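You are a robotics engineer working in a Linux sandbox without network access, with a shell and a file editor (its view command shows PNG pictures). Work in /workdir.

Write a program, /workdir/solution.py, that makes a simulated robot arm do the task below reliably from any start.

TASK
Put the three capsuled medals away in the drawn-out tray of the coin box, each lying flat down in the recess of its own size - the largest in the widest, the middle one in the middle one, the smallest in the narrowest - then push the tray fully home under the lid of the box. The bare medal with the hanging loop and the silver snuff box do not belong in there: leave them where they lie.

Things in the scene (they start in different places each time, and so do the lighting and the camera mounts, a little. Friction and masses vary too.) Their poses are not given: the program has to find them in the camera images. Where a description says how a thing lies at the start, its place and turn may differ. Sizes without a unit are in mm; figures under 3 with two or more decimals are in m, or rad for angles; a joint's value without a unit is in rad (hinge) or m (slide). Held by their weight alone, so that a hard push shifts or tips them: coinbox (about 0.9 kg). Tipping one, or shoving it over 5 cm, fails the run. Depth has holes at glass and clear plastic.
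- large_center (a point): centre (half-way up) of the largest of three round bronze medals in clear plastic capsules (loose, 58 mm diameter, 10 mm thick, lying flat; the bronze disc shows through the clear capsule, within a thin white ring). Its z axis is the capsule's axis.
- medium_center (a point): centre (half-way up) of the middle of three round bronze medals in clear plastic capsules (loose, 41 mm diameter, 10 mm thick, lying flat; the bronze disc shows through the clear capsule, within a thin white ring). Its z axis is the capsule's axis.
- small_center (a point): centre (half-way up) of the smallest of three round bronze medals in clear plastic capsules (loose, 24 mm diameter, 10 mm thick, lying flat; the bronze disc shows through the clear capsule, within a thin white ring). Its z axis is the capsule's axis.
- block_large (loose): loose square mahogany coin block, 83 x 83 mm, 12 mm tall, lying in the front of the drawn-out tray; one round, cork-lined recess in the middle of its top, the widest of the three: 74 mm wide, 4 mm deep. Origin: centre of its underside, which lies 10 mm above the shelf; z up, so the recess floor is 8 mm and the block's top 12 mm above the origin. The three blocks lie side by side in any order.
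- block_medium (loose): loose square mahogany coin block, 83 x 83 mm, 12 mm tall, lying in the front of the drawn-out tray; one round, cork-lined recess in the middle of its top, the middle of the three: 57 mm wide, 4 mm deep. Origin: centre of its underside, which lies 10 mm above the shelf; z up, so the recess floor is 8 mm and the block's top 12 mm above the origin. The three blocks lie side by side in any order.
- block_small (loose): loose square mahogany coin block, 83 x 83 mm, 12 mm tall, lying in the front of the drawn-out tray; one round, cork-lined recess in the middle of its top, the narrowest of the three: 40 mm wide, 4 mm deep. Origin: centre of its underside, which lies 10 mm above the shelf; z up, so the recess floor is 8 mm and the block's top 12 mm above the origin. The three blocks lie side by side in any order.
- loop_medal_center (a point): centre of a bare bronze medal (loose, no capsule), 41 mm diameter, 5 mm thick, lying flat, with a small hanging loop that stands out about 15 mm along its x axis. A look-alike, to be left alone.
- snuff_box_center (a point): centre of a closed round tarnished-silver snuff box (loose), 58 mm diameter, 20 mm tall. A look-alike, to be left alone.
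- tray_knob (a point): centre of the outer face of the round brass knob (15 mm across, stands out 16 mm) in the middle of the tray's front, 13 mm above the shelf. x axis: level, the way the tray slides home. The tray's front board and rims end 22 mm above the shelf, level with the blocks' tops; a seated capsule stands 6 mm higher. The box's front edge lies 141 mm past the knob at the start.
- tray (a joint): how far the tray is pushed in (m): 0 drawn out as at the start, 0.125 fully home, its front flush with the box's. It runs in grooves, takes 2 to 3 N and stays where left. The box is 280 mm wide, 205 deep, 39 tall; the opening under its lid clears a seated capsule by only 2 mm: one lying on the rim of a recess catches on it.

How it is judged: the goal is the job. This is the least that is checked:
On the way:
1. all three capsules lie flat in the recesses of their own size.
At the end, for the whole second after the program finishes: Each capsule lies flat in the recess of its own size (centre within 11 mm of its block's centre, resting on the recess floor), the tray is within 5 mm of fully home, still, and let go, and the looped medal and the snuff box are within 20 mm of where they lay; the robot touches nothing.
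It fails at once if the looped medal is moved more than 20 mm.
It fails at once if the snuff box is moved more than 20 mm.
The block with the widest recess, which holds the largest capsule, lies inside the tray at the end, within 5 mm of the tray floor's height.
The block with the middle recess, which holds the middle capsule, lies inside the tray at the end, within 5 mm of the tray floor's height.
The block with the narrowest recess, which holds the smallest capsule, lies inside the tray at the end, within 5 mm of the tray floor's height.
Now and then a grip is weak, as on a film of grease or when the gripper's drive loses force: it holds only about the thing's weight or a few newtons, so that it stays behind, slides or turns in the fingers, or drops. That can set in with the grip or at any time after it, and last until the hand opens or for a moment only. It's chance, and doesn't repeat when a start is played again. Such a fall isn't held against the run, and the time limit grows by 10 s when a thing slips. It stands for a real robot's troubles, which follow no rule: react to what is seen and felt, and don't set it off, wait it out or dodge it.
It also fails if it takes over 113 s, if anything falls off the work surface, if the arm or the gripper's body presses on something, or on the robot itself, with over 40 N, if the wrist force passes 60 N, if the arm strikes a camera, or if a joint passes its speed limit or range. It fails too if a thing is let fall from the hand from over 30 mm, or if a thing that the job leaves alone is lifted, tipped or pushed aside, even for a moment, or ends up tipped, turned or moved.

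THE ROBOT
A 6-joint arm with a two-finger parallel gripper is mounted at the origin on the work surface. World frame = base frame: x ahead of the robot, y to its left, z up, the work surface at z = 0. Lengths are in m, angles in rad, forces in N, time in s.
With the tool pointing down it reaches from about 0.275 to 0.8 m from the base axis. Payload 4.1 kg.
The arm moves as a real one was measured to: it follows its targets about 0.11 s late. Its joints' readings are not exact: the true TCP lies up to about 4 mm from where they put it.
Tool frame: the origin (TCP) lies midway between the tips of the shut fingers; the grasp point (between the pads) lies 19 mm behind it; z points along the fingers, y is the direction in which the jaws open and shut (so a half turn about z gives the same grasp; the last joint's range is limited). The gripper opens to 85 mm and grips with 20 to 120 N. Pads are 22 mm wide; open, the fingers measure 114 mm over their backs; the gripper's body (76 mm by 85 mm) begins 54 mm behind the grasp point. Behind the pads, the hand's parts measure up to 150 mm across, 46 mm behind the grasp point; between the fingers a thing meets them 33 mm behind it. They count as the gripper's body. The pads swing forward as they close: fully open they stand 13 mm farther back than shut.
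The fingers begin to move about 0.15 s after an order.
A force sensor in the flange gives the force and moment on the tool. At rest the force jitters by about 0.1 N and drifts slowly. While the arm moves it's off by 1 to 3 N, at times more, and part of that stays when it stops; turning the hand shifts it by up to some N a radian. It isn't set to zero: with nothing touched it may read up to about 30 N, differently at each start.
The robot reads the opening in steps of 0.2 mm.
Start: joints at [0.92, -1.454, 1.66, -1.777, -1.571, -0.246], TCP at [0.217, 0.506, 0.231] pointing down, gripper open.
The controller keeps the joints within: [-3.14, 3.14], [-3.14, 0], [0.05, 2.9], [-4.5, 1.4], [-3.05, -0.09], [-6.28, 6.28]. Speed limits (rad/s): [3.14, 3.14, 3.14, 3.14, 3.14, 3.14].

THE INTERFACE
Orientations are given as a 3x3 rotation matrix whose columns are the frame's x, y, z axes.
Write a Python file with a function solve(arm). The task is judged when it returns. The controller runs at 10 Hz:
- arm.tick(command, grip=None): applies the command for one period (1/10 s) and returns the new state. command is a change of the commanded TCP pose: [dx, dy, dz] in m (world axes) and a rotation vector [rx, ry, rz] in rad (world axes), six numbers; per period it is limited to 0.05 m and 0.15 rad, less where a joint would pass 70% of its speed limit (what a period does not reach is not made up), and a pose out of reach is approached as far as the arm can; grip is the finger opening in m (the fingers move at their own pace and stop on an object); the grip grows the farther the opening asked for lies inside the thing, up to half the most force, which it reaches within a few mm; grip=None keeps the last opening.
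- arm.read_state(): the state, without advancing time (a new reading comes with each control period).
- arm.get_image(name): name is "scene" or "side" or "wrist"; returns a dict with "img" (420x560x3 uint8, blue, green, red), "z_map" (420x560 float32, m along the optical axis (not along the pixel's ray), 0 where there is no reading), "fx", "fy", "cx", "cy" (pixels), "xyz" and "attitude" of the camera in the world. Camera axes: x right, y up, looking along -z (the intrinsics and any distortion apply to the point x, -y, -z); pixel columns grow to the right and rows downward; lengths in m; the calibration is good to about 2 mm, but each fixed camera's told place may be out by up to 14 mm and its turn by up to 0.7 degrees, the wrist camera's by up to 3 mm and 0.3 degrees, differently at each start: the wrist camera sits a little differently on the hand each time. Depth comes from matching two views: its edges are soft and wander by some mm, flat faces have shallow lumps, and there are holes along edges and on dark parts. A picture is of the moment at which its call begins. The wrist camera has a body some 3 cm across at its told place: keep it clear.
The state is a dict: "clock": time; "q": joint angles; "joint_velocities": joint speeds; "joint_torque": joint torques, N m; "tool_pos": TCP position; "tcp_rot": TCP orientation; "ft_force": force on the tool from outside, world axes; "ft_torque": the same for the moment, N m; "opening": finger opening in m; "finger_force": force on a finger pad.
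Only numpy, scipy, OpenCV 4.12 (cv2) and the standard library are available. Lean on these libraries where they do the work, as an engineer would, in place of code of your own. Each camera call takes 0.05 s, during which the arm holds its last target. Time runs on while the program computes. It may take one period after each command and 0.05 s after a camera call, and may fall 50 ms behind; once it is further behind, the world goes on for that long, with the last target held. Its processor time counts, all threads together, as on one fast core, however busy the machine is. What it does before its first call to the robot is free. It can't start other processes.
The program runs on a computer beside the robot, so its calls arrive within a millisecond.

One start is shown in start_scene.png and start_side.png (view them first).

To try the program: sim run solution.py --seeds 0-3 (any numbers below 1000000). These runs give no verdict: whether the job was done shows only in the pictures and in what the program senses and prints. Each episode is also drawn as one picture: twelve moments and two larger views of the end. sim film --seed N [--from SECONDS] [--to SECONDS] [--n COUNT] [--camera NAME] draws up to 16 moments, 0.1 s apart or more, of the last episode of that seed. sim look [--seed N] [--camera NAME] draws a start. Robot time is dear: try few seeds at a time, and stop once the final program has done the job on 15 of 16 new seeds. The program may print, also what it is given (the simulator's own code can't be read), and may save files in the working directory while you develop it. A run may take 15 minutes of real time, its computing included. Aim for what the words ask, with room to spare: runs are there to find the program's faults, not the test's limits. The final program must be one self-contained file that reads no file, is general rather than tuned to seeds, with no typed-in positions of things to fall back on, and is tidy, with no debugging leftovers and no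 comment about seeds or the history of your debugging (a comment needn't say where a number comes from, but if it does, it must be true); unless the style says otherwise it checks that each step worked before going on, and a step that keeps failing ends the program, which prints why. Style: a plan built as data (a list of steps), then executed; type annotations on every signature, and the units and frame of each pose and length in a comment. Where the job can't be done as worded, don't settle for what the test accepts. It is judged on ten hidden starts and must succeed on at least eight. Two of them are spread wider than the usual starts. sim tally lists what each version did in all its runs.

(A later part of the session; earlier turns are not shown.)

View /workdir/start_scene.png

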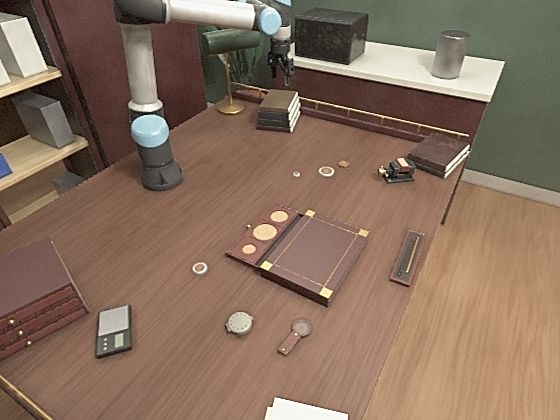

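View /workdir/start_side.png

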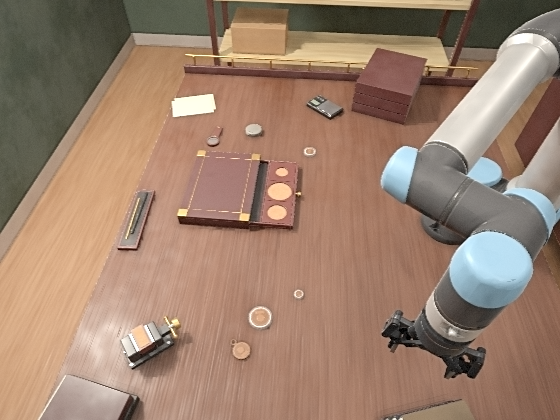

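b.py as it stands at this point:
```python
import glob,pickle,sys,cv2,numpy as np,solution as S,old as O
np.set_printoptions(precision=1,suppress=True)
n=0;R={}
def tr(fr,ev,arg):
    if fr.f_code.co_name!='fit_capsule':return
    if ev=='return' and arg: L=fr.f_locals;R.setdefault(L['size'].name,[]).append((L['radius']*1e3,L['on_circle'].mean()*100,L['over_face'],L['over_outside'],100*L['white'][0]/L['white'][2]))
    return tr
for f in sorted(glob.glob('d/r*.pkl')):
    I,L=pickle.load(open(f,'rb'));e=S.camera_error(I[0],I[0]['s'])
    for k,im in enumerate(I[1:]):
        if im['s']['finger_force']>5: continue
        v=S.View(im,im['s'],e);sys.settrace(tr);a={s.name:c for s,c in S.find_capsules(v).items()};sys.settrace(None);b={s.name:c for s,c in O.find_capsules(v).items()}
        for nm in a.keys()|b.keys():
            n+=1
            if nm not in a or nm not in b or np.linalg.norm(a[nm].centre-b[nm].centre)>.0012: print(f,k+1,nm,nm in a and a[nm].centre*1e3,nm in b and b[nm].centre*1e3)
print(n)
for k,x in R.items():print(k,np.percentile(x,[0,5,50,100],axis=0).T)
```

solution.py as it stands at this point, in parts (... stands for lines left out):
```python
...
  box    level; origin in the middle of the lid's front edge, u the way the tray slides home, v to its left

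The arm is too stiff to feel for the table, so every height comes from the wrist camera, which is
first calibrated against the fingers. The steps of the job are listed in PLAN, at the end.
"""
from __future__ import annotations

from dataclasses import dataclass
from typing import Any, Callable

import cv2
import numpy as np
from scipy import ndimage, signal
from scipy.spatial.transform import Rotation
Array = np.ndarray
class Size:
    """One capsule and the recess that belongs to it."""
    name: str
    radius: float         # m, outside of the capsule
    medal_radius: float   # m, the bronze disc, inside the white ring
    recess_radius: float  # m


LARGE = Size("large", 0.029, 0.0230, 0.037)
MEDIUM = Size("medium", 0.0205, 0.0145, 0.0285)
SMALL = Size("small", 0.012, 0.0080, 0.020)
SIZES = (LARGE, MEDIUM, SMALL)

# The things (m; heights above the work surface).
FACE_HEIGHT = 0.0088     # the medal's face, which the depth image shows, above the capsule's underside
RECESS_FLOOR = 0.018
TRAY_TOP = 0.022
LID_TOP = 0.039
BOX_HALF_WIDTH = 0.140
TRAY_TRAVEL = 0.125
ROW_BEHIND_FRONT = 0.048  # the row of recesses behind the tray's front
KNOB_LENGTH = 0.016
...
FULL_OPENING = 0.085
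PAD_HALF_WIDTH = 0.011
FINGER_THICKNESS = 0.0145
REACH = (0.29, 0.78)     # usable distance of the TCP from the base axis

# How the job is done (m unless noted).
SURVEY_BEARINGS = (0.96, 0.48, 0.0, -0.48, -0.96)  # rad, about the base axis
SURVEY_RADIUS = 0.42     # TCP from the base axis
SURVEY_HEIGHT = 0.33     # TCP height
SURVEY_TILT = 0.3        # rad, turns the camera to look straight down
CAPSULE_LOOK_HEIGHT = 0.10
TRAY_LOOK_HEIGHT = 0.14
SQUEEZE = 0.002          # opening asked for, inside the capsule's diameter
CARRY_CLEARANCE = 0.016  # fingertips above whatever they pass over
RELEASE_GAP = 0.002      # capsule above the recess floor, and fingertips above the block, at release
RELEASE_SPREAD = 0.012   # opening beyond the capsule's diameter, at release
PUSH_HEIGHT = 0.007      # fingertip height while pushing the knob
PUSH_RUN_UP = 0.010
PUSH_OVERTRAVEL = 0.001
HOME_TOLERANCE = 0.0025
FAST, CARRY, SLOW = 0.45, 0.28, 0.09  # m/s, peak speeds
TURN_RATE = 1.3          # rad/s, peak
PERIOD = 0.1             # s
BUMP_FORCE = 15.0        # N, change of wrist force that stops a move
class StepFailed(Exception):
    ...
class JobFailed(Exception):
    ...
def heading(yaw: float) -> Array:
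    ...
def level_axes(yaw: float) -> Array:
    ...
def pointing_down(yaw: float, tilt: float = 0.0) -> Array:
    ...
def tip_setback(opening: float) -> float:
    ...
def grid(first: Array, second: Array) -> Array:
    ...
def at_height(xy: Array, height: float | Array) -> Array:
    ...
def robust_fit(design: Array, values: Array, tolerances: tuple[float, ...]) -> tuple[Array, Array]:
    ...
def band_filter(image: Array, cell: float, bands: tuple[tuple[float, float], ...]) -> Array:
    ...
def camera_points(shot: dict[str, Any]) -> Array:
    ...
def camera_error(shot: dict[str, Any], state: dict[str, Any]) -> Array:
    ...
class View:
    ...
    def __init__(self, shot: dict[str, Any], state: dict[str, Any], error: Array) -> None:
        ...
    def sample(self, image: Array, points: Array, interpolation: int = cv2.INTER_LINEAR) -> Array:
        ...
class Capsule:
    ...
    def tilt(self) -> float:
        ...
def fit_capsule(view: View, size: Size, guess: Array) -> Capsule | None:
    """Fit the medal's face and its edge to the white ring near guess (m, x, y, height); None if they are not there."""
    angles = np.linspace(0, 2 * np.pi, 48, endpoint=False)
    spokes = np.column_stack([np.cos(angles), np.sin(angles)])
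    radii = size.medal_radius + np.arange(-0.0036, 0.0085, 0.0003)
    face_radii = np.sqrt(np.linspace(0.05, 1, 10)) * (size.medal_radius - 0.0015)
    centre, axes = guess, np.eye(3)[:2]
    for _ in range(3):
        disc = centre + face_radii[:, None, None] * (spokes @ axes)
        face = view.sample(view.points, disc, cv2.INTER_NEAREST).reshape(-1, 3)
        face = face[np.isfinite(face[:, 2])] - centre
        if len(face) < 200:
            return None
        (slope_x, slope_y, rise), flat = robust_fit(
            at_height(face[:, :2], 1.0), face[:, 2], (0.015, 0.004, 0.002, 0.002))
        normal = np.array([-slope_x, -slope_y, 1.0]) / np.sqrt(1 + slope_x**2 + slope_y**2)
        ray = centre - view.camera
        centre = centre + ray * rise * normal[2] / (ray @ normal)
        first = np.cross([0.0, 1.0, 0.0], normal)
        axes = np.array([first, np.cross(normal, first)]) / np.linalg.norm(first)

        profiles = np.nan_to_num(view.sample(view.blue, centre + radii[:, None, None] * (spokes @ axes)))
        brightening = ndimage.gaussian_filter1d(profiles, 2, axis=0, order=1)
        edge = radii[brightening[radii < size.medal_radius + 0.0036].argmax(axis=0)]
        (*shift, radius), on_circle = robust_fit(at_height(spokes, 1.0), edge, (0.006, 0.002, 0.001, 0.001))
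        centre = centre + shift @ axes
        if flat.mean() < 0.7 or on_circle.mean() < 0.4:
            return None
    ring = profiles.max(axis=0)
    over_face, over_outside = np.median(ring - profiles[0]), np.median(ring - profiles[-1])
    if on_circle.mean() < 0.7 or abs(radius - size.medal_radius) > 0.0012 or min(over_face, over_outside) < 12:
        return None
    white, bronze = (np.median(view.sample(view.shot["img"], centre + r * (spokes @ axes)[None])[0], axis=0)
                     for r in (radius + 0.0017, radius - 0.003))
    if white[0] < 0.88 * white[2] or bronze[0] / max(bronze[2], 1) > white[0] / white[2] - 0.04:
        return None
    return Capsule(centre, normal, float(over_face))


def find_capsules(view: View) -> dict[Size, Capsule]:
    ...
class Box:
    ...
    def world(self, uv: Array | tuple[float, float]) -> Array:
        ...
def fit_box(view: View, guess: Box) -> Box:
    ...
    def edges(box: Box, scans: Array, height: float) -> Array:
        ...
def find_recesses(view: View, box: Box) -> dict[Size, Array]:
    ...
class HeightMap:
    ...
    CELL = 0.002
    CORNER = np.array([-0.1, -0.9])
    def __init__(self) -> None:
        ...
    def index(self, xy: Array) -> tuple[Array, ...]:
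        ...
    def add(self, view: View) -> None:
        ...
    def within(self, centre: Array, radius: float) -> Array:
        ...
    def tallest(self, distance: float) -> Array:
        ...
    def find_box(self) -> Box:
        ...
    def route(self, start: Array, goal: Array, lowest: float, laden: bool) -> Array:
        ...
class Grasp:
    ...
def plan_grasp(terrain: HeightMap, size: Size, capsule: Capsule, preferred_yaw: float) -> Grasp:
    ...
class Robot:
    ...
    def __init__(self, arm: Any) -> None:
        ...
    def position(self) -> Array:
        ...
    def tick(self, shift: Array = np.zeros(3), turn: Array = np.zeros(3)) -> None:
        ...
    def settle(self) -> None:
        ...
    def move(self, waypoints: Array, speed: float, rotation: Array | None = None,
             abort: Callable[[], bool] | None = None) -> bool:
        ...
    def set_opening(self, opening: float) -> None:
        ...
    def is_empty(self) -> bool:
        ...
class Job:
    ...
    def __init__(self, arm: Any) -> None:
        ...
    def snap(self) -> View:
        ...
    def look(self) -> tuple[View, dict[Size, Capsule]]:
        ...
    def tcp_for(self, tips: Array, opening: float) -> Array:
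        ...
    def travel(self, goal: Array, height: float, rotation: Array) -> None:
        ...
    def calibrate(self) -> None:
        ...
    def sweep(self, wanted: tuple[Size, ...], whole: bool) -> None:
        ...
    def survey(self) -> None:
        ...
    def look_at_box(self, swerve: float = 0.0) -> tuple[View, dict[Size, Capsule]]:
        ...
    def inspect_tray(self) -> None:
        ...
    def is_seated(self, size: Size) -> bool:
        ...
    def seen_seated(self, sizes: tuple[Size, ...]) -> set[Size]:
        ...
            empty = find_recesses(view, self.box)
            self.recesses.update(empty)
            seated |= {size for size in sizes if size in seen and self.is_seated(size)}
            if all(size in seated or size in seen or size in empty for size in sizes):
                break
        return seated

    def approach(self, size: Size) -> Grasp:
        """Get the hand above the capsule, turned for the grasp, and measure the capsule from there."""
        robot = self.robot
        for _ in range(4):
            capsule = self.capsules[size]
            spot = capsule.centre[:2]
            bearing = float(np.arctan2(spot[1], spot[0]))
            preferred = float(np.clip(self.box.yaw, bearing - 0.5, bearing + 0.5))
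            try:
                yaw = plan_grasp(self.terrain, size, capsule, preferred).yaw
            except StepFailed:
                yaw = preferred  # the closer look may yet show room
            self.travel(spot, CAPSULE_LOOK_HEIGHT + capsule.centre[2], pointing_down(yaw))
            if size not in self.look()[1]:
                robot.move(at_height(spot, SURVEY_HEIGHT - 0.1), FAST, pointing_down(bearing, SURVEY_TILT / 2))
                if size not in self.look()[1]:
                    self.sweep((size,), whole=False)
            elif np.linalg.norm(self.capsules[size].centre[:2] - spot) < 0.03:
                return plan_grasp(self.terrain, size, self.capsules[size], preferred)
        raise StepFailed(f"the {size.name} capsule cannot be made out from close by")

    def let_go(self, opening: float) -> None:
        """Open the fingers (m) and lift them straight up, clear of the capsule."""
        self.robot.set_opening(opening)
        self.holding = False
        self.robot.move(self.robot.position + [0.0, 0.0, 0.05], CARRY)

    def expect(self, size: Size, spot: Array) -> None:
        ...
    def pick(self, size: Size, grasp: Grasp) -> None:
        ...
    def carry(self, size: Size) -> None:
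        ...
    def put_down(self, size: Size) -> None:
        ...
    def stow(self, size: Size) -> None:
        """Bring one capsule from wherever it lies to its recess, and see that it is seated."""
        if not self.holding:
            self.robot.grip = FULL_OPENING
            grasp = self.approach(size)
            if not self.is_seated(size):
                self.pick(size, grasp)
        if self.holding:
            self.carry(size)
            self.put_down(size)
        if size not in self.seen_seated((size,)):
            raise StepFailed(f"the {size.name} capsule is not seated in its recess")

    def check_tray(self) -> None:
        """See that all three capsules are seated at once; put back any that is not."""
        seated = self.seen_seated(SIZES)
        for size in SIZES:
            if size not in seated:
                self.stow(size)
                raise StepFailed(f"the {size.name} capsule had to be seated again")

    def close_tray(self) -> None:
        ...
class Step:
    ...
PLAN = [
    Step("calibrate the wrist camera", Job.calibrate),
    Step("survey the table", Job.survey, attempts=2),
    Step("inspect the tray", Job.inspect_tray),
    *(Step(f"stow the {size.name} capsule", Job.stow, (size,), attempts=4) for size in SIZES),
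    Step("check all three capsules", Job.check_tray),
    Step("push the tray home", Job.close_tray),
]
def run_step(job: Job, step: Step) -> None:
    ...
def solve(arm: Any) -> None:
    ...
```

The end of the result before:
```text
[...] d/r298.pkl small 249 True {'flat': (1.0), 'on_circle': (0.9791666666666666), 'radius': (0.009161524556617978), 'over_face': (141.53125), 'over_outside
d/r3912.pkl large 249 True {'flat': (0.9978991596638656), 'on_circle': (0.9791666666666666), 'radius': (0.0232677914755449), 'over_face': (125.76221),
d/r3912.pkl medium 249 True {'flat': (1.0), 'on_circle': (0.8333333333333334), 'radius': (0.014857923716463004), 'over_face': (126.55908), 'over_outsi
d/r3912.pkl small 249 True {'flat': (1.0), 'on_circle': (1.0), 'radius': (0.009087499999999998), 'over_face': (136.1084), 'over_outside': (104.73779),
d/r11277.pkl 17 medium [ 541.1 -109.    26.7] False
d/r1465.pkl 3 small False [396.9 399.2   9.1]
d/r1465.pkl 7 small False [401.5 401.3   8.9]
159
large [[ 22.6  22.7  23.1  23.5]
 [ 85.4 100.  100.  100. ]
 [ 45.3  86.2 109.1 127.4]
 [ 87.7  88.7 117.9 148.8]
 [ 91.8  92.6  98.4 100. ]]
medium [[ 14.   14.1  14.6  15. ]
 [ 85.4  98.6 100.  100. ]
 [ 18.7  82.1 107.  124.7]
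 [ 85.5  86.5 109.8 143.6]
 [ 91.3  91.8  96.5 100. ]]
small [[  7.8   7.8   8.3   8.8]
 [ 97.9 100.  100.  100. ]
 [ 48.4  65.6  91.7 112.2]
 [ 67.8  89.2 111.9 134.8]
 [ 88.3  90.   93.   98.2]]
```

```bash
cd /workdir; python3 - <<'E'
s=open('solution.py').read()
def rep(a,b):
    global s
    assert s.count(a)==1,a
    s=s.replace(a,b)
rep("0.029, 0.0230,","0.029, 0.0231,");rep("0.0205, 0.0145,","0.0205, 0.0147,");rep("0.012, 0.0080,","0.012, 0.0085,")
rep("> 0.0012 or min(","> 0.0015 or min(")
rep("white[0] < 0.88 *","white[0] < 0.82 *")
rep("    return Capsule(centre, normal, float(over_face))","    if centre[2] < FACE_HEIGHT - 0.002:  # too thin to be in a capsule\n        return None\n    return Capsule(centre, normal, float(over_face))")
open('solution.py','w').write(s)
E
python3 b.py | head -8
cat > inj.py <<'E'
import sys; sys.path.insert(0,'/workdir')
import numpy as np, dev, solution as S
pd=S.Job.put_down
def solve(arm):
    tag=int(abs(arm.read_state()['ft_force'][1])*1000)
    # (du,dv from own recess or target name, tip height)
    F={11277:{'large':(-.014,.004,.029),'medium':(0,.015,.029),'small':(-.012,.008,.029)},
       3912:{'large':(-.06,0,.032),'medium':(.012,.03,.034),'small':(.062,0,.030)},
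       298:{'large':(-.13,.02,.03),'medium':(.13,0,.05),'small':(0,.042,.034)}}[tag]
    def bad(j,size):
        if size.name not in F: return pd(j,size)
        du,dv,h=F.pop(size.name); spot=j.recesses[size]+S.level_axes(j.box.yaw)@[du,dv]
        if h>.04: j.robot.move(j.robot.position+[0,0,.02],S.SLOW)
        j.robot.move(S.at_height(spot,j.robot.position[2]),S.CARRY)
        j.robot.move(j.tcp_for(S.at_height(spot,h),2*size.radius),S.SLOW); j.expect(size,spot); j.let_go(2*size.radius+.005)
    S.Job.put_down=bad
    dev.solve(arm)
E
sim run inj.py --seeds 1-3 | grep -v -e 'done: [cis]' -e ' box '
```

```text
d/r11277.pkl 17 medium [ 541.  -109.1   26.6] False
d/r1465.pkl 3 small False [396.9 399.2   9.1]
d/r1465.pkl 7 small False [401.5 401.3   8.9]
159
large [[ 22.6  22.7  23.1  23.5]
 [ 85.4  99.4 100.  100. ]
 [ 45.1  86.7 108.2 126.2]
 [ 86.9  88.3 118.3 150.1]
seed 1: ran (81.53 s, 3.17 s of it while the program computed)
  peaks (forces smoothed over 0.04 s; joint_speed as a share of its limit): {'wrist_N': 5.26, 'joint_speed': 0.46}
  printed:
    tag 11277
       pick 13.1 large [513.7 283.9   8.8] yaw 0.23 open 72 tip 4.0 w 56.4 F 24.5
       seat 19.0 [('large', array([-14. ,   0.7,  29.1]), 0.08)]
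     19.0 s  stow the large capsule, attempt 1: the large capsule is not seated in its recess
       pick 22.0 large [508.4 -26.   29.1] yaw 0.23 open 72 tip 24.3 w 56.4 F 24.1
       held (array([ 0.3, -0.1,  8.8]), 0.08)
       seat 26.2 [('large', array([-0.7, -0.2, 26.7]), 0.01)]
       pick 33.5 medium [680.  211.1   8.9] yaw -1.08 open 55 tip 4.1 w 39.4 F 21.7
       seat 40.1 [('medium', array([-2.6, 13.7, 29.4]), 0.16)]
     40.1 s  stow the medium capsule, attempt 1: the medium capsule is not seated in its recess
       pick 47.4 medium [538.2 -95.4  29.4] yaw -0.56 open 55 tip 24.6 w 39.4 F 20.7
       held (array([ 0.8, -0.2,  5.9]), 0.14)
       seat 52.6 [('medium', array([-0.8,  0.8, 26.8]), 0.02)]
       pick 56.3 small [ 622.2 -288.9    8.9] yaw 0.07 open 38 tip 4.1 w 22.4 F 18.2
       seat 63.1 [('small', array([-9.6,  3.8, 28.8]), 0.19)]
     63.1 s  stow the small capsule, attempt 1: the small capsule is not seated in its recess
       pick 66.6 small [494.5  59.5  28.9] yaw -0.42 open 38 tip 24.1 w 22.4 F 18.3
       held (array([0.4, 0.4, 4.5]), 0.2)
       seat 71.5 [('small', array([-1.6, -1.8, 26.6]), 0.01)]
       seat 72.1 [('large', array([-0.9, -0. , 26.7]), 0.01), ('medium', array([-0.7,  0.9, 26.7]), 0.02), ('small', array([-1.2, -1.7, 26.7]), 0.03)]
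     80.1 s  done: push the tray home
seed 2: ran (61.23 s, 3.62 s of it while the program computed)
  peaks (forces smoothed over 0.04 s; joint_speed as a share of its limit): {'wrist_N': 7.45, 'joint_speed': 0.32}
  printed:
    tag 3912
       pick 13.1 large [670.9 237.8   9. ] yaw 0.24 open 72 tip 4.2 w 56.4 F 24.9
       seat 19.6 [('large', array([-94.2, -19.4,   9. ]), 0.01)]
     19.6 s  stow the large capsule, attempt 1: the large capsule is not seated in its recess
       pick 22.9 large [471.6 -65.3   8.9] yaw 0.24 open 72 tip 4.1 w 56.4 F 24.8
       held (array([ 0.2, -0.3,  9. ]), 0.0)
       seat 27.7 [('large', array([-0.6, -0. , 26.9]), 0.0)]
       pick 31.8 medium [ 367.3 -359.7    8.9] yaw -0.27 open 55 tip 4.1 w 39.4 F 21.9
       seat 38.3 [('medium', array([ 4.2, 31. , 30.8]), 0.01)]
     38.3 s  stow the medium capsule, attempt 1: the medium capsule is not seated in its recess
       pick 41.7 medium [551.   68.3  30.9] yaw 0.23 open 55 tip 26.1 w 39.4 F 21.9
       held (array([ 0.3, -0.3,  6.2]), 0.0)
       seat 46.1 [('medium', array([-0.1, -0.7, 26.8]), 0.01)]
       pick 50.2 small [449.5 364.6   9. ] yaw 0.23 open 38 tip 4.2 w 22.4 F 18.4
       seat 57.1 [('small', array([59.7, 17.3, 19. ]), 0.01)]
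     57.1 s  stow the small capsule, attempt 1: the small capsule is not seated in its recess
     58.3 s  stow the small capsule, attempt 2: there is no room for the fingers round the small capsule
     59.0 s  stow the small capsule, attempt 3: there is no room for the fingers round the small capsule
     59.6 s  stow the small capsule, attempt 4: there is no room for the fingers round the small capsule
    Stopped: could not stow the small capsule in 4 attempts
seed 3: ran (79.72 s, 3.37 s of it while the program computed)
  peaks (forces smoothed over 0.04 s; joint_speed as a share of its limit): {'wrist_N': 7.79, 'joint_speed': 0.38}
  printed:
    tag 298
       pick 14.0 large [462.9 530.    8.9] yaw 0.35 open 72 tip 4.1 w 56.4 F 25.3
       seat 22.2 [('large', array([-131.5,    8.8,    8.8]), 0.0)]
     22.2 s  stow the large capsule, attempt 1: the large capsule is not seated in its recess
       pick 25.8 large [427.6  73.4   8.8] yaw 0.08 open 72 tip 4.0 w 56.4 F 25.1
       held (array([ 0.2, -0.2,  9.2]), 0.01)
       seat 30.9 [('large', array([-0.6, -0.3, 27. ]), 0.01)]
       pick 34.5 medium [519.5 176.3   8.9] yaw 0.09 open 55 tip 4.1 w 39.4 F 22.3
       seat 41.9 [('medium', array([128.5,  11.9,  48.1]), 0.02)]
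     41.9 s  stow the medium capsule, attempt 1: the medium capsule is not seated in its recess
       pick 45.3 medium [703.3 -94.7  47.9] yaw 0.08 open 55 tip 43.1 w 39.4 F 22.5
       held (array([-0.2,  0.6,  6.5]), 0.02)
       seat 50.5 [('medium', array([ 0.5, -0.4, 26.9]), 0.01)]
       pick 54.0 small [ 487.  -195.5    8.9] yaw 0.09 open 38 tip 4.1 w 22.4 F 18.8
       seat 59.5 [('small', array([-4.2, 42.8, 30.9]), 0.01)]
     59.5 s  stow the small capsule, attempt 1: the small capsule is not seated in its recess
       pick 64.0 small [562.9  21.3  30.9] yaw 1.52 open 38 tip 26.1 w 22.4 F 18.8
       held (array([-0.3,  0.2,  4.9]), 0.03)
       seat 69.8 [('small', array([ 0.2, -0.6, 26.7]), 0.02)]
       seat 70.2 [('large', array([-0.5, -0.4, 26.9]), 0.01), ('medium', array([ 0.7, -0.3, 26.8]), 0.02), ('small', array([ 0.1, -0.3, 26.8]), 0.05)]
     78.2 s  done: push the tray home
seed 1 drawn, picture: /workdir/pics/film_25_1.png
seed 2 drawn, picture: /workdir/pics/film_25_2.png
seed 3 drawn, picture: /workdir/pics/film_25_3.png
3 run
```

```bash
cd /workdir; python3 - <<'E'
s=open('solution.py').read()
def rep(a,b):
    global s
    assert s.count(a)==1,a
    s=s.replace(a,b)
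rep('''            if not self.is_seated(size):
                self.pick(size, grasp)
        if self.holding:
            self.carry(size)
            self.put_down(size)
''','''            if self.is_seated(size):
                return
            self.pick(size, plan_grasp(self.terrain, size, self.capsules[size], self.easy_yaw(size)))
        self.carry(size)
        self.put_down(size)
''')
rep("            grasp = self.approach(size)\n","            self.approach(size)\n")
a=s.index("    def approach(");b=s.index("    def let_go(")
s=s[:a]+'''    def bearing(self, size: Size) -> float:
        """The capsule's direction (rad) from the base axis."""
        x, y, _ = self.capsules[size].centre
        return float(np.arctan2(y, x))

    def easy_yaw(self, size: Size) -> float:
        """The tool yaw (rad) nearest the box's that keeps the camera on the capsule's far side from the base."""
        return float(np.clip(self.box.yaw, self.bearing(size) - 0.5, self.bearing(size) + 0.5))

    def approach(self, size: Size) -> None:
        """Get the hand above the capsule, turned for the grasp, and measure the capsule from there."""
        for _ in range(4):
            capsule, yaw = self.capsules[size], self.easy_yaw(size)
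            spot = capsule.centre[:2]
            with suppress(StepFailed):  # the closer look may yet show room
                yaw = plan_grasp(self.terrain, size, capsule, yaw).yaw
            self.travel(spot, CAPSULE_LOOK_HEIGHT + capsule.centre[2], pointing_down(yaw))
            if size not in self.look()[1]:
                self.travel(spot, WIDE_LOOK_HEIGHT, pointing_down(self.bearing(size), SURVEY_TILT / 2))
                if size not in self.look()[1]:
                    self.sweep((size,), whole=False)
            elif np.linalg.norm(self.capsules[size].centre[:2] - spot) < 0.03:
                return
        raise StepFailed(f"the {size.name} capsule cannot be made out from close by")

'''+s[b:]
rep("from dataclasses","from contextlib import suppress\nfrom dataclasses")
rep("CAPSULE_LOOK_HEIGHT = 0.10\n","WIDE_LOOK_HEIGHT = 0.23  # TCP heights for the other looks\nCAPSULE_LOOK_HEIGHT = 0.10\n")
rep('''                raise StepFailed(f"the {size.name} capsule had to be seated again")
''','''        if not all(self.is_seated(size) for size in SIZES):
            raise StepFailed("seating one capsule unseated another")
''')
open('solution.py','w').write(s)
E
cat > inj.py <<'E'
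import sys; sys.path.insert(0,'/workdir')
import numpy as np, dev, solution as S
def solve(arm):
    tag=int(abs(arm.read_state()['ft_force'][1])*1000)
    if tag==15297:   # hide one capsule for 11 looks so that the fallback sweeps run
        fc=S.find_capsules;n=[0]
        def f(v):
            n[0]+=1;r=fc(v)
            if n[0]<15:r.pop(S.SMALL,None)
            return r
        S.find_capsules=f
    else:
        when={'large':0,'medium':14,'small':11};cd=[None];carry=S.Job.carry;tick=dev.P.tick
        def c(j,size):
            cd[0]=when.pop(size.name,None); carry(j,size)
        def t(p,cmd,g=None):
            if cd[0] is not None:
                cd[0]-=1
                if -4<cd[0]<0: g+=.005
            return tick(p,cmd,g)
        S.Job.carry=c;dev.P.tick=t
    dev.solve(arm)
E
sim run inj.py --seeds 4,6 | grep -v -e 'done: [ci]' -e ' box '
```

```text
seed 4: ran (71.33 s, 2.73 s of it while the program computed)
  peaks (forces smoothed over 0.04 s; joint_speed as a share of its limit): {'wrist_N': 5.07, 'joint_speed': 0.35}
  printed:
    tag 1465
      7.1 s  done: survey the table
       pick 13.8 large [489.3 476.8   8.8] yaw 0.27 open 72 tip 4.0 w 56.4 F 25.0
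     15.8 s  stow the large capsule, attempt 1: the large capsule slipped out of the fingers
       pick 19.1 large [489.2 476.7   8.9] yaw 0.27 open 72 tip 4.1 w 56.4 F 24.9
       held (array([0.3, 0. , 9.1]), 0.01)
       seat 26.5 [('large', array([ 0.5,  0.4, 26.9]), 0.0)]
     26.5 s  done: stow the large capsule
       pick 30.6 medium [ 406.9 -397.5    8.9] yaw -0.27 open 55 tip 4.1 w 39.4 F 21.9
     33.9 s  stow the medium capsule, attempt 1: the medium capsule slipped out of the fingers
       pick 38.2 medium [ 408.1 -268.9    8.9] yaw -0.25 open 55 tip 4.1 w 39.4 F 21.8
       held (array([ 0.3, -0. ,  6.1]), 0.02)
       seat 44.4 [('medium', array([-0.3, -0.1, 26.9]), 0.02)]
     44.4 s  done: stow the medium capsule
       pick 48.4 small [399.5 401.9   8.8] yaw 0.29 open 38 tip 4.0 w 22.4 F 18.6
     51.4 s  stow the small capsule, attempt 1: the small capsule slipped out of the fingers
       pick 55.8 small [462.5 338.9   9. ] yaw 0.13 open 38 tip 4.2 w 22.4 F 18.4
       held (array([ 0.2, -0.2,  4.5]), 0.04)
       seat 61.4 [('small', array([-0.9,  0.3, 26.8]), 0.06)]
     61.4 s  done: stow the small capsule
       seat 61.9 [('large', array([ 0.5,  0.6, 26.8]), 0.01), ('medium', array([-0.2,  0. , 26.7]), 0.01), ('small', array([-0.9,  0.3, 26.8]), 0.04)]
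     69.9 s  done: push the tray home
seed 6: ran (68.78 s, 4.88 s of it while the program computed)
  peaks (forces smoothed over 0.04 s; joint_speed as a share of its limit): {'wrist_N': 5.31, 'joint_speed': 0.58}
  printed:
    tag 15297
     20.2 s  survey the table, attempt 1: not in sight: the capsule(s) small
     26.9 s  done: survey the table
       pick 33.1 large [ 494.3 -405.     8.9] yaw -0.19 open 72 tip 4.1 w 56.4 F 24.9
       held (array([ 0.3, -0. ,  9.1]), 0.01)
       seat 40.7 [('large', array([-0.6, -0.4, 26.7]), 0.0)]
     40.7 s  done: stow the large capsule
       pick 44.4 medium [556.  257.7   9. ] yaw 0.28 open 55 tip 4.2 w 39.4 F 21.9
       held (array([ 0.5, -0. ,  6.2]), 0.0)
       seat 50.1 [('medium', array([-0.5,  0. , 26.9]), 0.02)]
     50.1 s  done: stow the medium capsule
       pick 53.7 small [ 459.6 -238.3    9. ] yaw 0.02 open 38 tip 4.2 w 22.4 F 18.3
       held (array([0.2, 0.3, 4.5]), 0.02)
       seat 58.8 [('small', array([-0.1, -0.1, 26.8]), 0.03)]
     58.8 s  done: stow the small capsule
       seat 59.3 [('large', array([-0.9, -0.3, 26.7]), 0.0), ('medium', array([-0.4,  0.1, 26.8]), 0.02), ('small', array([-0.4, -0.3, 26.8]), 0.03)]
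     67.3 s  done: push the tray home
seed 4 drawn, picture: /workdir/pics/film_27_4.png
seed 6 drawn, picture: /workdir/pics/film_27_6.png
2 run
```

```bash
cd /workdir; awk 'length>120{print FILENAME": "FNR}' solution.py; sed -n '/^class Job:/,$p' solution.py
```

```bash
cd /workdir; sim run solution.py --seeds 100-107 | grep -v -e 'done: [is]' -e 'done: cal' -e printed
```

```text
class Job:
    """What is known about the scene, and the steps that act on it."""

    def __init__(self, arm: Any) -> None:
        self.robot = Robot(arm)
        self.terrain = HeightMap()
        self.camera_error = np.zeros(3)          # m, tool frame
        self.table_z = 0.0                       # m, the table's world z by the arm's readings, at the last look
        self.holding = False                     # whether a capsule was taken and not yet let go
        self.box: Box | None = None
        self.capsules: dict[Size, Capsule] = {}  # as last seen
        self.recesses: dict[Size, Array] = {}    # m, world x, y

    def snap(self) -> View:
        """Take a wrist picture."""
        view = View(self.robot.arm.get_image("wrist"), self.robot.state, self.camera_error)
        self.table_z = view.table_z
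        return view

    def look(self) -> tuple[View, dict[Size, Capsule]]:
        """Take a picture with the hand empty; note the heights and the capsules it shows."""
        view = self.snap()
        self.terrain.add(view)
        seen = find_capsules(view)
        self.capsules.update(seen)
        return view, seen

    def tcp_for(self, tips: Array, opening: float) -> Array:
        """TCP positions (m, world) that put the fingertips at tips (m, world x, y, height)."""
        return tips + [0.0, 0.0, self.table_z - tip_setback(opening)]

    def travel(self, goal: Array, height: float, rotation: Array) -> None:
        """Take the empty hand to goal (m, world x, y) at a height (m), or above it where things are tall."""
        here = self.robot.position
        path = self.terrain.route(here[:2], goal, min(height, CAPSULE_LOOK_HEIGHT), laden=False)
        if here[2] < path[0, 2] - 0.02:
            self.robot.move(path[0], FAST)
        path[:, 2] = np.maximum(path[:, 2], np.linspace(self.robot.position[2], height, len(path)))
        self.robot.move(path, FAST, rotation)

    def calibrate(self) -> None:
        """Find the wrist camera's error from where it sees the open fingers."""
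        self.robot.set_opening(FULL_OPENING)
        self.camera_error = camera_error(self.robot.arm.get_image("wrist"), self.robot.state)

    def sweep(self, wanted: tuple[Size, ...], whole: bool) -> None:
        """Look over the table from above until the wanted capsules are seen, or over the whole of it."""
        missing = set(wanted)
        for radius, swerve in ((SURVEY_RADIUS, 0.0), (SURVEY_RADIUS - 0.1, 0.4), (SURVEY_RADIUS + 0.12, -0.4)):
            for bearing in sorted(SURVEY_BEARINGS, reverse=bool(self.robot.position[1] > 0)):
                self.travel(radius * heading(bearing), SURVEY_HEIGHT, pointing_down(bearing + swerve, SURVEY_TILT))
                missing -= self.look()[1].keys()
                if not missing and not whole:
                    return
            if not missing:
                return
            whole = False
        raise StepFailed("not in sight: the capsule(s) " + ", ".join(size.name for size in missing))

    def survey(self) -> None:
        """Map the table and find the capsules and the box."""
        self.sweep(SIZES, whole=True)
        self.box = self.terrain.find_box()

    def look_at_box(self, swerve: float = 0.0) -> tuple[View, dict[Size, Capsule]]:
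        """Measure the box from above its front edge, the hand turned by swerve (rad) from the box's u."""
        self.travel(self.box.world((ROW_BEHIND_FRONT - TRAY_TRAVEL, 0.0)), TRAY_LOOK_HEIGHT,
                    pointing_down(self.box.yaw + swerve, abs(swerve)))
        view, seen = self.look()
        self.box = fit_box(view, self.box)
        return view, seen

    def inspect_tray(self) -> None:
        """Measure the box and the three recesses."""
        self.recesses.update(find_recesses(self.look_at_box()[0], self.box))
        if len(self.recesses) < len(SIZES):
            raise StepFailed("not all three recesses can be made out")

    def is_seated(self, size: Size) -> bool:
        """Whether the capsule, when last seen, lay flat on the floor of its own recess."""
        capsule = self.capsules[size]
        off_centre = np.linalg.norm(capsule.centre[:2] - self.recesses[size])
        high_side = capsule.centre[2] + size.radius * np.sin(capsule.tilt) - FACE_HEIGHT - RECESS_FLOOR
        return off_centre < size.recess_radius - size.radius + 0.002 and abs(high_side) < 0.0022

    def seen_seated(self, sizes: tuple[Size, ...]) -> set[Size]:
        """Look at the tray, from a second angle if need be; which of these capsules are seated."""
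        seated: set[Size] = set()
        for swerve in (0.0, 0.2):
            view, seen = self.look_at_box(swerve)
            empty = find_recesses(view, self.box)
            self.recesses.update(empty)
            seated |= {size for size in sizes if size in seen and self.is_seated(size)}
            if all(size in seated or size in seen or size in empty for size in sizes):
                break
        return seated

    def bearing(self, size: Size) -> float:
        """The capsule's direction (rad) from the base axis."""
        x, y, _ = self.capsules[size].centre
        return float(np.arctan2(y, x))

    def easy_yaw(self, size: Size) -> float:
        """The tool yaw (rad) nearest the box's that keeps the camera on the capsule's far side from the base."""
        return float(np.clip(self.box.yaw, self.bearing(size) - 0.5, self.bearing(size) + 0.5))

    def approach(self, size: Size) -> None:
        """Get the hand above the capsule, turned for the grasp, and measure the capsule from there."""
        for _ in range(4):
            capsule, yaw = self.capsules[size], self.easy_yaw(size)
            spot = capsule.centre[:2]
            with suppress(StepFailed):  # the closer look may yet show room
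                yaw = plan_grasp(self.terrain, size, capsule, yaw).yaw
            self.travel(spot, CAPSULE_LOOK_HEIGHT + capsule.centre[2], pointing_down(yaw))
            if size not in self.look()[1]:
                self.travel(spot, WIDE_LOOK_HEIGHT, pointing_down(self.bearing(size), SURVEY_TILT / 2))
                if size not in self.look()[1]:
                    self.sweep((size,), whole=False)
            elif np.linalg.norm(self.capsules[size].centre[:2] - spot) < 0.03:
                return
        raise StepFailed(f"the {size.name} capsule cannot be made out from close by")

    def let_go(self, opening: float) -> None:
        """Open the fingers (m) and lift them straight up, clear of the capsule."""
        self.robot.set_opening(opening)
        self.holding = False
        self.robot.move(self.robot.position + [0.0, 0.0, 0.05], CARRY)

    def expect(self, size: Size, spot: Array) -> None:
        """Note where (m, world x, y) to look for a capsule that has left the hand."""
        below = self.terrain.heights[self.terrain.index(spot)]
        self.capsules[size] = Capsule(at_height(spot, below + FACE_HEIGHT), np.array([0.0, 0.0, 1.0]), 0.0)

    def pick(self, size: Size, grasp: Grasp) -> None:
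        """Go down over the capsule and close the fingers on it."""
        robot, spot = self.robot, self.capsules[size].centre[:2]
        robot.grip = grasp.opening
        target = self.tcp_for(at_height(spot, grasp.tip_height), 2 * size.radius)
        rotation = pointing_down(grasp.yaw)
        if Rotation.from_matrix(rotation @ robot.state["tcp_rot"].T).magnitude() > 0.2:
            robot.move(at_height(spot, robot.position[2]), FAST, rotation)
        robot.move(target + [0.0, 0.0, 0.04], CARRY, rotation)
        if abs(robot.state["opening"] - grasp.opening) > 0.002:
            robot.set_opening(grasp.opening)
        robot.move(target, SLOW)
        robot.set_opening(2 * size.radius - SQUEEZE)
        if robot.is_empty() or robot.state["opening"] > 2 * size.radius + 0.003:
            self.let_go(grasp.opening)
            raise StepFailed(f"the fingers did not close on the {size.name} capsule")
        self.holding = True
        self.terrain.heights[self.terrain.within(spot, size.radius + 0.003)] = max(grasp.tip_height - 0.004, 0.0)

    def carry(self, size: Size) -> None:
        """Lift the capsule and take it, low over the table, to just above its recess."""
        robot = self.robot
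        tips = self.terrain.route(robot.position[:2], self.recesses[size], CARRY_CLEARANCE + 0.008, laden=True)
        path = self.tcp_for(tips, 2 * size.radius)
        if not (robot.move(path[0], SLOW, abort=robot.is_empty)
                and robot.move(path, CARRY, pointing_down(self.box.yaw), abort=robot.is_empty)):
            self.expect(size, robot.position[:2])
            self.let_go(2 * size.radius + RELEASE_SPREAD)
            raise StepFailed(f"the {size.name} capsule slipped out of the fingers")

    def put_down(self, size: Size) -> None:
        """See how the capsule sits in the fingers, lower it into its recess and let go."""
        robot, view = self.robot, self.snap()
        tips = view.tcp + [0.0, 0.0, tip_setback(2 * size.radius)]
        held = fit_capsule(view, size, tips + [0.0, 0.0, 0.004])
        if held:
            spot = self.recesses[size] + tips[:2] - held.centre[:2]
            hang = tips[2] - held.centre[2] + FACE_HEIGHT * np.cos(held.tilt) + size.radius * np.sin(held.tilt)
        else:  # leave room for it to have turned any way
            spot, hang = self.recesses[size], max(0.8 * size.radius, 0.012)
        height = max(RECESS_FLOOR + hang, TRAY_TOP) + RELEASE_GAP
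        robot.move(self.tcp_for(at_height(spot, height), 2 * size.radius), SLOW / 2)
        self.expect(size, spot)
        self.let_go(2 * size.radius + RELEASE_SPREAD)

    def stow(self, size: Size) -> None:
        """Bring one capsule from wherever it lies to its recess, and see that it is seated."""
        if not self.holding:
            self.robot.grip = FULL_OPENING
            self.approach(size)
            if self.is_seated(size):
                return
            self.pick(size, plan_grasp(self.terrain, size, self.capsules[size], self.easy_yaw(size)))
        self.carry(size)
        self.put_down(size)
        if size not in self.seen_seated((size,)):
            raise StepFailed(f"the {size.name} capsule is not seated in its recess")

    def check_tray(self) -> None:
        """See that all three capsules are seated at once; put back any that is not."""
        seated = self.seen_seated(SIZES)
        for size in SIZES:
            if size not in seated:
                self.stow(size)
        if not all(self.is_seated(size) for size in SIZES):
            raise StepFailed("seating one capsule unseated another")

    def close_tray(self) -> None:
        """Push the knob with the side of the shut fingers, then see that the tray is flush."""
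        robot, box = self.robot, self.box
        touching = -KNOB_LENGTH - PAD_HALF_WIDTH  # m, the TCP's u against the knob of the closed tray
        start, end, clear = (at_height(box.world((touching + u, 0.0)), PUSH_HEIGHT)
                             for u in (-box.tray_out - PUSH_RUN_UP, PUSH_OVERTRAVEL, -PUSH_RUN_UP))
        if self.terrain.tallest(PAD_HALF_WIDTH)[self.terrain.index(start[:2])] > LID_TOP / 2:
            raise StepFailed("something is in the way in front of the knob")
        robot.grip = 0.0
        self.travel(start[:2], 0.06, pointing_down(box.yaw))
        robot.set_opening(0.0)
        self.snap()
        try:
            robot.move(self.tcp_for(start, 0.0), SLOW)
            robot.move(self.tcp_for(end, 0.0), SLOW * 0.7)
            robot.move(self.tcp_for(clear, 0.0), SLOW)
        finally:
            self.look_at_box()
        if self.box.tray_out > HOME_TOLERANCE:
            if np.linalg.norm(self.box.origin - box.origin) > 0.015:
                raise JobFailed("the tray is jammed: pushing it moves the whole box")
            raise StepFailed(f"the tray still stands out by {1000 * self.box.tray_out:.0f} mm")


@dataclass(frozen=True)
class Step:
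    """A method of Job with its arguments; it raises StepFailed unless it sees that it worked."""
    title: str
    action: Callable[..., None]
    arguments: tuple[Size, ...] = ()
    attempts: int = 3


PLAN = [
    Step("calibrate the wrist camera", Job.calibrate),
    Step("survey the table", Job.survey, attempts=2),
    Step("inspect the tray", Job.inspect_tray),
    *(Step(f"stow the {size.name} capsule", Job.stow, (size,), attempts=4) for size in SIZES),
    Step("check all three capsules", Job.check_tray),
    Step("push the tray home", Job.close_tray),
]


def run_step(job: Job, step: Step) -> None:
    """Carry out a step, trying again while it has attempts left."""
    for attempt in range(1, step.attempts + 1):
        try:
            step.action(job, *step.arguments)
            return
        except StepFailed as reason:
            print(f"{job.robot.state['clock']:5.1f} s  {step.title}, attempt {attempt}: {reason}")
    raise JobFailed(f"could not {step.title} in {step.attempts} attempts")


def solve(arm: Any) -> None:
    """Execute PLAN; stop, and say why, at a step that keeps failing."""
    cv2.setNumThreads(1)
    job = Job(arm)
    try:
        for step in PLAN:
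            run_step(job, step)
            print(f"{job.robot.state['clock']:5.1f} s  done: {step.title}")
    except JobFailed as reason:
        print(f"Stopped: {reason}")
```

```text
seed 100: ran (47.83 s, 1.77 s of it while the program computed)
  peaks (forces smoothed over 0.04 s; joint_speed as a share of its limit): {'wrist_N': 4.3, 'joint_speed': 0.53}
     38.4 s  done: check all three capsules
     46.5 s  done: push the tray home
seed 101: ran (48.11 s, 1.46 s of it while the program computed)
  peaks (forces smoothed over 0.04 s; joint_speed as a share of its limit): {'wrist_N': 4.47, 'joint_speed': 0.32}
     38.8 s  done: check all three capsules
     46.8 s  done: push the tray home
seed 102: ran (48.22 s, 1.67 s of it while the program computed)
  peaks (forces smoothed over 0.04 s; joint_speed as a share of its limit): {'wrist_N': 6.9, 'joint_speed': 0.39}
     38.9 s  done: check all three capsules
     46.8 s  done: push the tray home
seed 103: ran (47.69 s, 1.74 s of it while the program computed)
  peaks (forces smoothed over 0.04 s; joint_speed as a share of its limit): {'wrist_N': 8.01, 'joint_speed': 0.37}
     38.4 s  done: check all three capsules
     46.3 s  done: push the tray home
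seed 104: ran (47.87 s, 1.62 s of it while the program computed)
  peaks (forces smoothed over 0.04 s; joint_speed as a share of its limit): {'wrist_N': 5.28, 'joint_speed': 0.35}
     38.3 s  done: check all three capsules
     46.4 s  done: push the tray home
seed 105: ran (52.45 s, 1.8 s of it while the program computed)
  peaks (forces smoothed over 0.04 s; joint_speed as a share of its limit): {'wrist_N': 7.96, 'joint_speed': 0.39}
     42.9 s  done: check all three capsules
     51.0 s  done: push the tray home
seed 106: ran (47.34 s, 1.59 s of it while the program computed)
  peaks (forces smoothed over 0.04 s; joint_speed as a share of its limit): {'wrist_N': 6.64, 'joint_speed': 0.32}
     38.1 s  done: check all three capsules
     45.9 s  done: push the tray home
seed 107: ran (52.42 s, 1.77 s of it while the program computed)
  peaks (forces smoothed over 0.04 s; joint_speed as a share of its limit): {'wrist_N': 4.14, 'joint_speed': 0.32}
     43.0 s  done: check all three capsules
     51.1 s  done: push the tray home
seed 100 drawn, picture: /workdir/pics/film_35_100.png
seed 101 drawn, picture: /workdir/pics/film_35_101.png
seed 102 drawn, picture: /workdir/pics/film_35_102.png
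seed 103 drawn, picture: /workdir/pics/film_35_103.png
seed 104 drawn, picture: /workdir/pics/film_35_104.png
seed 105 drawn, picture: /workdir/pics/film_35_105.png
seed 106 drawn, picture: /workdir/pics/film_35_106.png
seed 107 drawn, picture: /workdir/pics/film_35_107.png
8 run
```

```bash
cd /workdir; sim run solution.py --seeds 108-115 | grep -v -e 'done: [is]' -e 'done: cal' -e printed; sim tally; python3 -c "
import cv2,glob,numpy as np
F=[sorted(glob.glob(f'pics/film_*_{s}.png'))[-1] for s in range(100,116)]
T=[cv2.resize(cv2.imread(f)[675:],None,fx=.42,fy=.42,interpolation=cv2.INTER_AREA) for f in F]
cv2.imwrite('m.png',np.vstack([np.hstack(T[k:k+4]) for k in range(0,16,4)]))"
```

View /workdir/m.png

```text
seed 108: ran (49.5 s, 1.75 s of it while the program computed)
  peaks (forces smoothed over 0.04 s; joint_speed as a share of its limit): {'wrist_N': 4.5, 'joint_speed': 0.33}
     40.2 s  done: check all three capsules
     48.1 s  done: push the tray home
seed 109: ran (51.95 s, 2.0 s of it while the program computed)
  peaks (forces smoothed over 0.04 s; joint_speed as a share of its limit): {'wrist_N': 5.28, 'joint_speed': 0.37}
     42.4 s  done: check all three capsules
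     50.5 s  done: push the tray home
seed 110: ran (48.72 s, 1.97 s of it while the program computed)
  peaks (forces smoothed over 0.04 s; joint_speed as a share of its limit): {'wrist_N': 5.85, 'joint_speed': 0.33}
     39.3 s  done: check all three capsules
     47.3 s  done: push the tray home
seed 111: ran (50.85 s, 1.9 s of it while the program computed)
  peaks (forces smoothed over 0.04 s; joint_speed as a share of its limit): {'wrist_N': 5.54, 'joint_speed': 0.32}
     41.5 s  done: check all three capsules
     49.5 s  done: push the tray home
seed 112: ran (47.43 s, 1.78 s of it while the program computed)
  peaks (forces smoothed over 0.04 s; joint_speed as a share of its limit): {'wrist_N': 6.07, 'joint_speed': 0.34}
     38.2 s  done: check all three capsules
     46.1 s  done: push the tray home
seed 113: ran (48.89 s, 1.34 s of it while the program computed)
  peaks (forces smoothed over 0.04 s; joint_speed as a share of its limit): {'wrist_N': 6.11, 'joint_speed': 0.34}
     39.5 s  done: check all three capsules
     47.5 s  done: push the tray home
seed 114: ran (50.34 s, 1.59 s of it while the program computed)
  peaks (forces smoothed over 0.04 s; joint_speed as a share of its limit): {'wrist_N': 7.38, 'joint_speed': 0.41}
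     40.9 s  done: check all three capsules
     49.0 s  done: push the tray home
seed 115: ran (50.18 s, 1.73 s of it while the program computed)
  peaks (forces smoothed over 0.04 s; joint_speed as a share of its limit): {'wrist_N': 5.46, 'joint_speed': 0.32}
     40.8 s  done: check all three capsules
     48.8 s  done: push the tray home
seed 108 drawn, picture: /workdir/pics/film_43_108.png
seed 109 drawn, picture: /workdir/pics/film_43_109.png
seed 110 drawn, picture: /workdir/pics/film_43_110.png
seed 111 drawn, picture: /workdir/pics/film_43_111.png
seed 112 drawn, picture: /workdir/pics/film_43_112.png
seed 113 drawn, picture: /workdir/pics/film_43_113.png
seed 114 drawn, picture: /workdir/pics/film_43_114.png
seed 115 drawn, picture: /workdir/pics/film_43_115.png
8 run
version 1, ex0.py: 1 runs, on seeds 1; peak wrist force 0 N, highest fall 0 mm, largest shift of a thing to be left alone 0 mm
version 2, ex1.py: 6 runs, on seeds 1-6; peak wrist force 1 N, highest fall 0 mm, largest shift of a thing to be left alone 0 mm
version 3, ex2.py: 3 runs, on seeds 1-3; peak wrist force 63 N, highest fall 0 mm, largest shift of a thing to be left alone 0 mm
version 4, ex2.py: 5 runs, on seeds 1-5; peak wrist force 2 N, highest fall 0 mm, largest shift of a thing to be left alone 0 mm
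version 5, dev.py: 7 runs, on seeds 1-6; peak wrist force 5 N, highest fall 14 mm, largest shift of a thing to be left alone 0 mm
version 6, inj.py: 3 runs, on seeds 1-3; peak wrist force 8 N, highest fall 10 mm, largest shift of a thing to be left alone 0 mm
version 7, inj.py: 2 runs, on seeds 4,6; peak wrist force 5 N, highest fall 12 mm, largest shift of a thing to be left alone 0 mm
version 8, solution.py as it stands: 16 runs, on seeds 100-115; peak wrist force 8 N, highest fall 1 mm, largest shift of a thing to be left alone 0 mm
```

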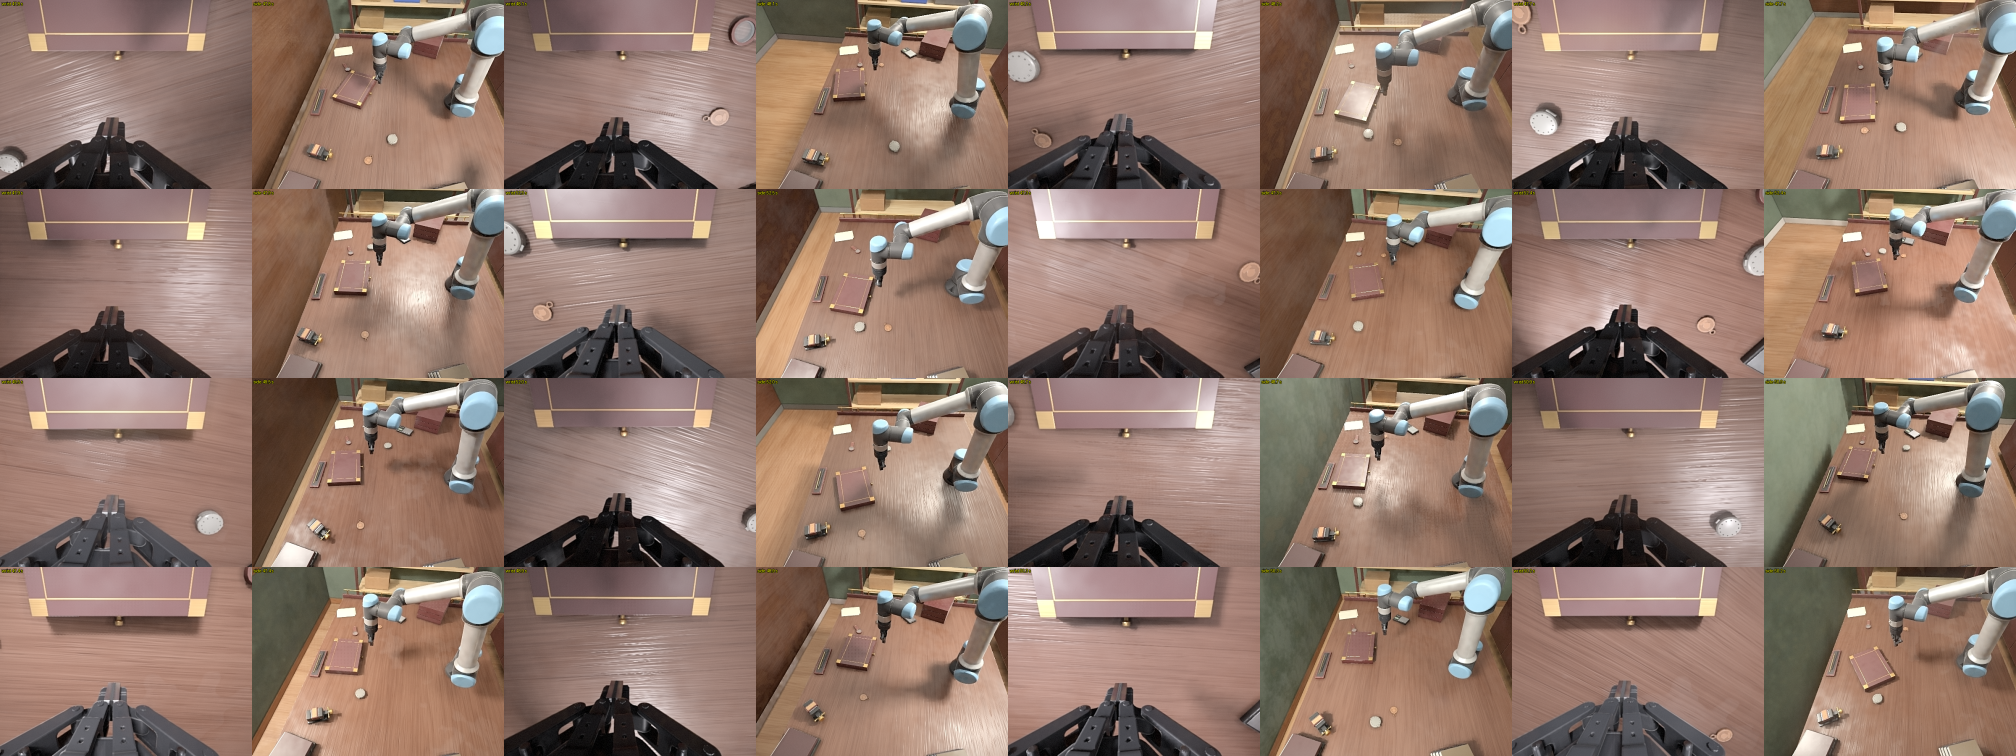

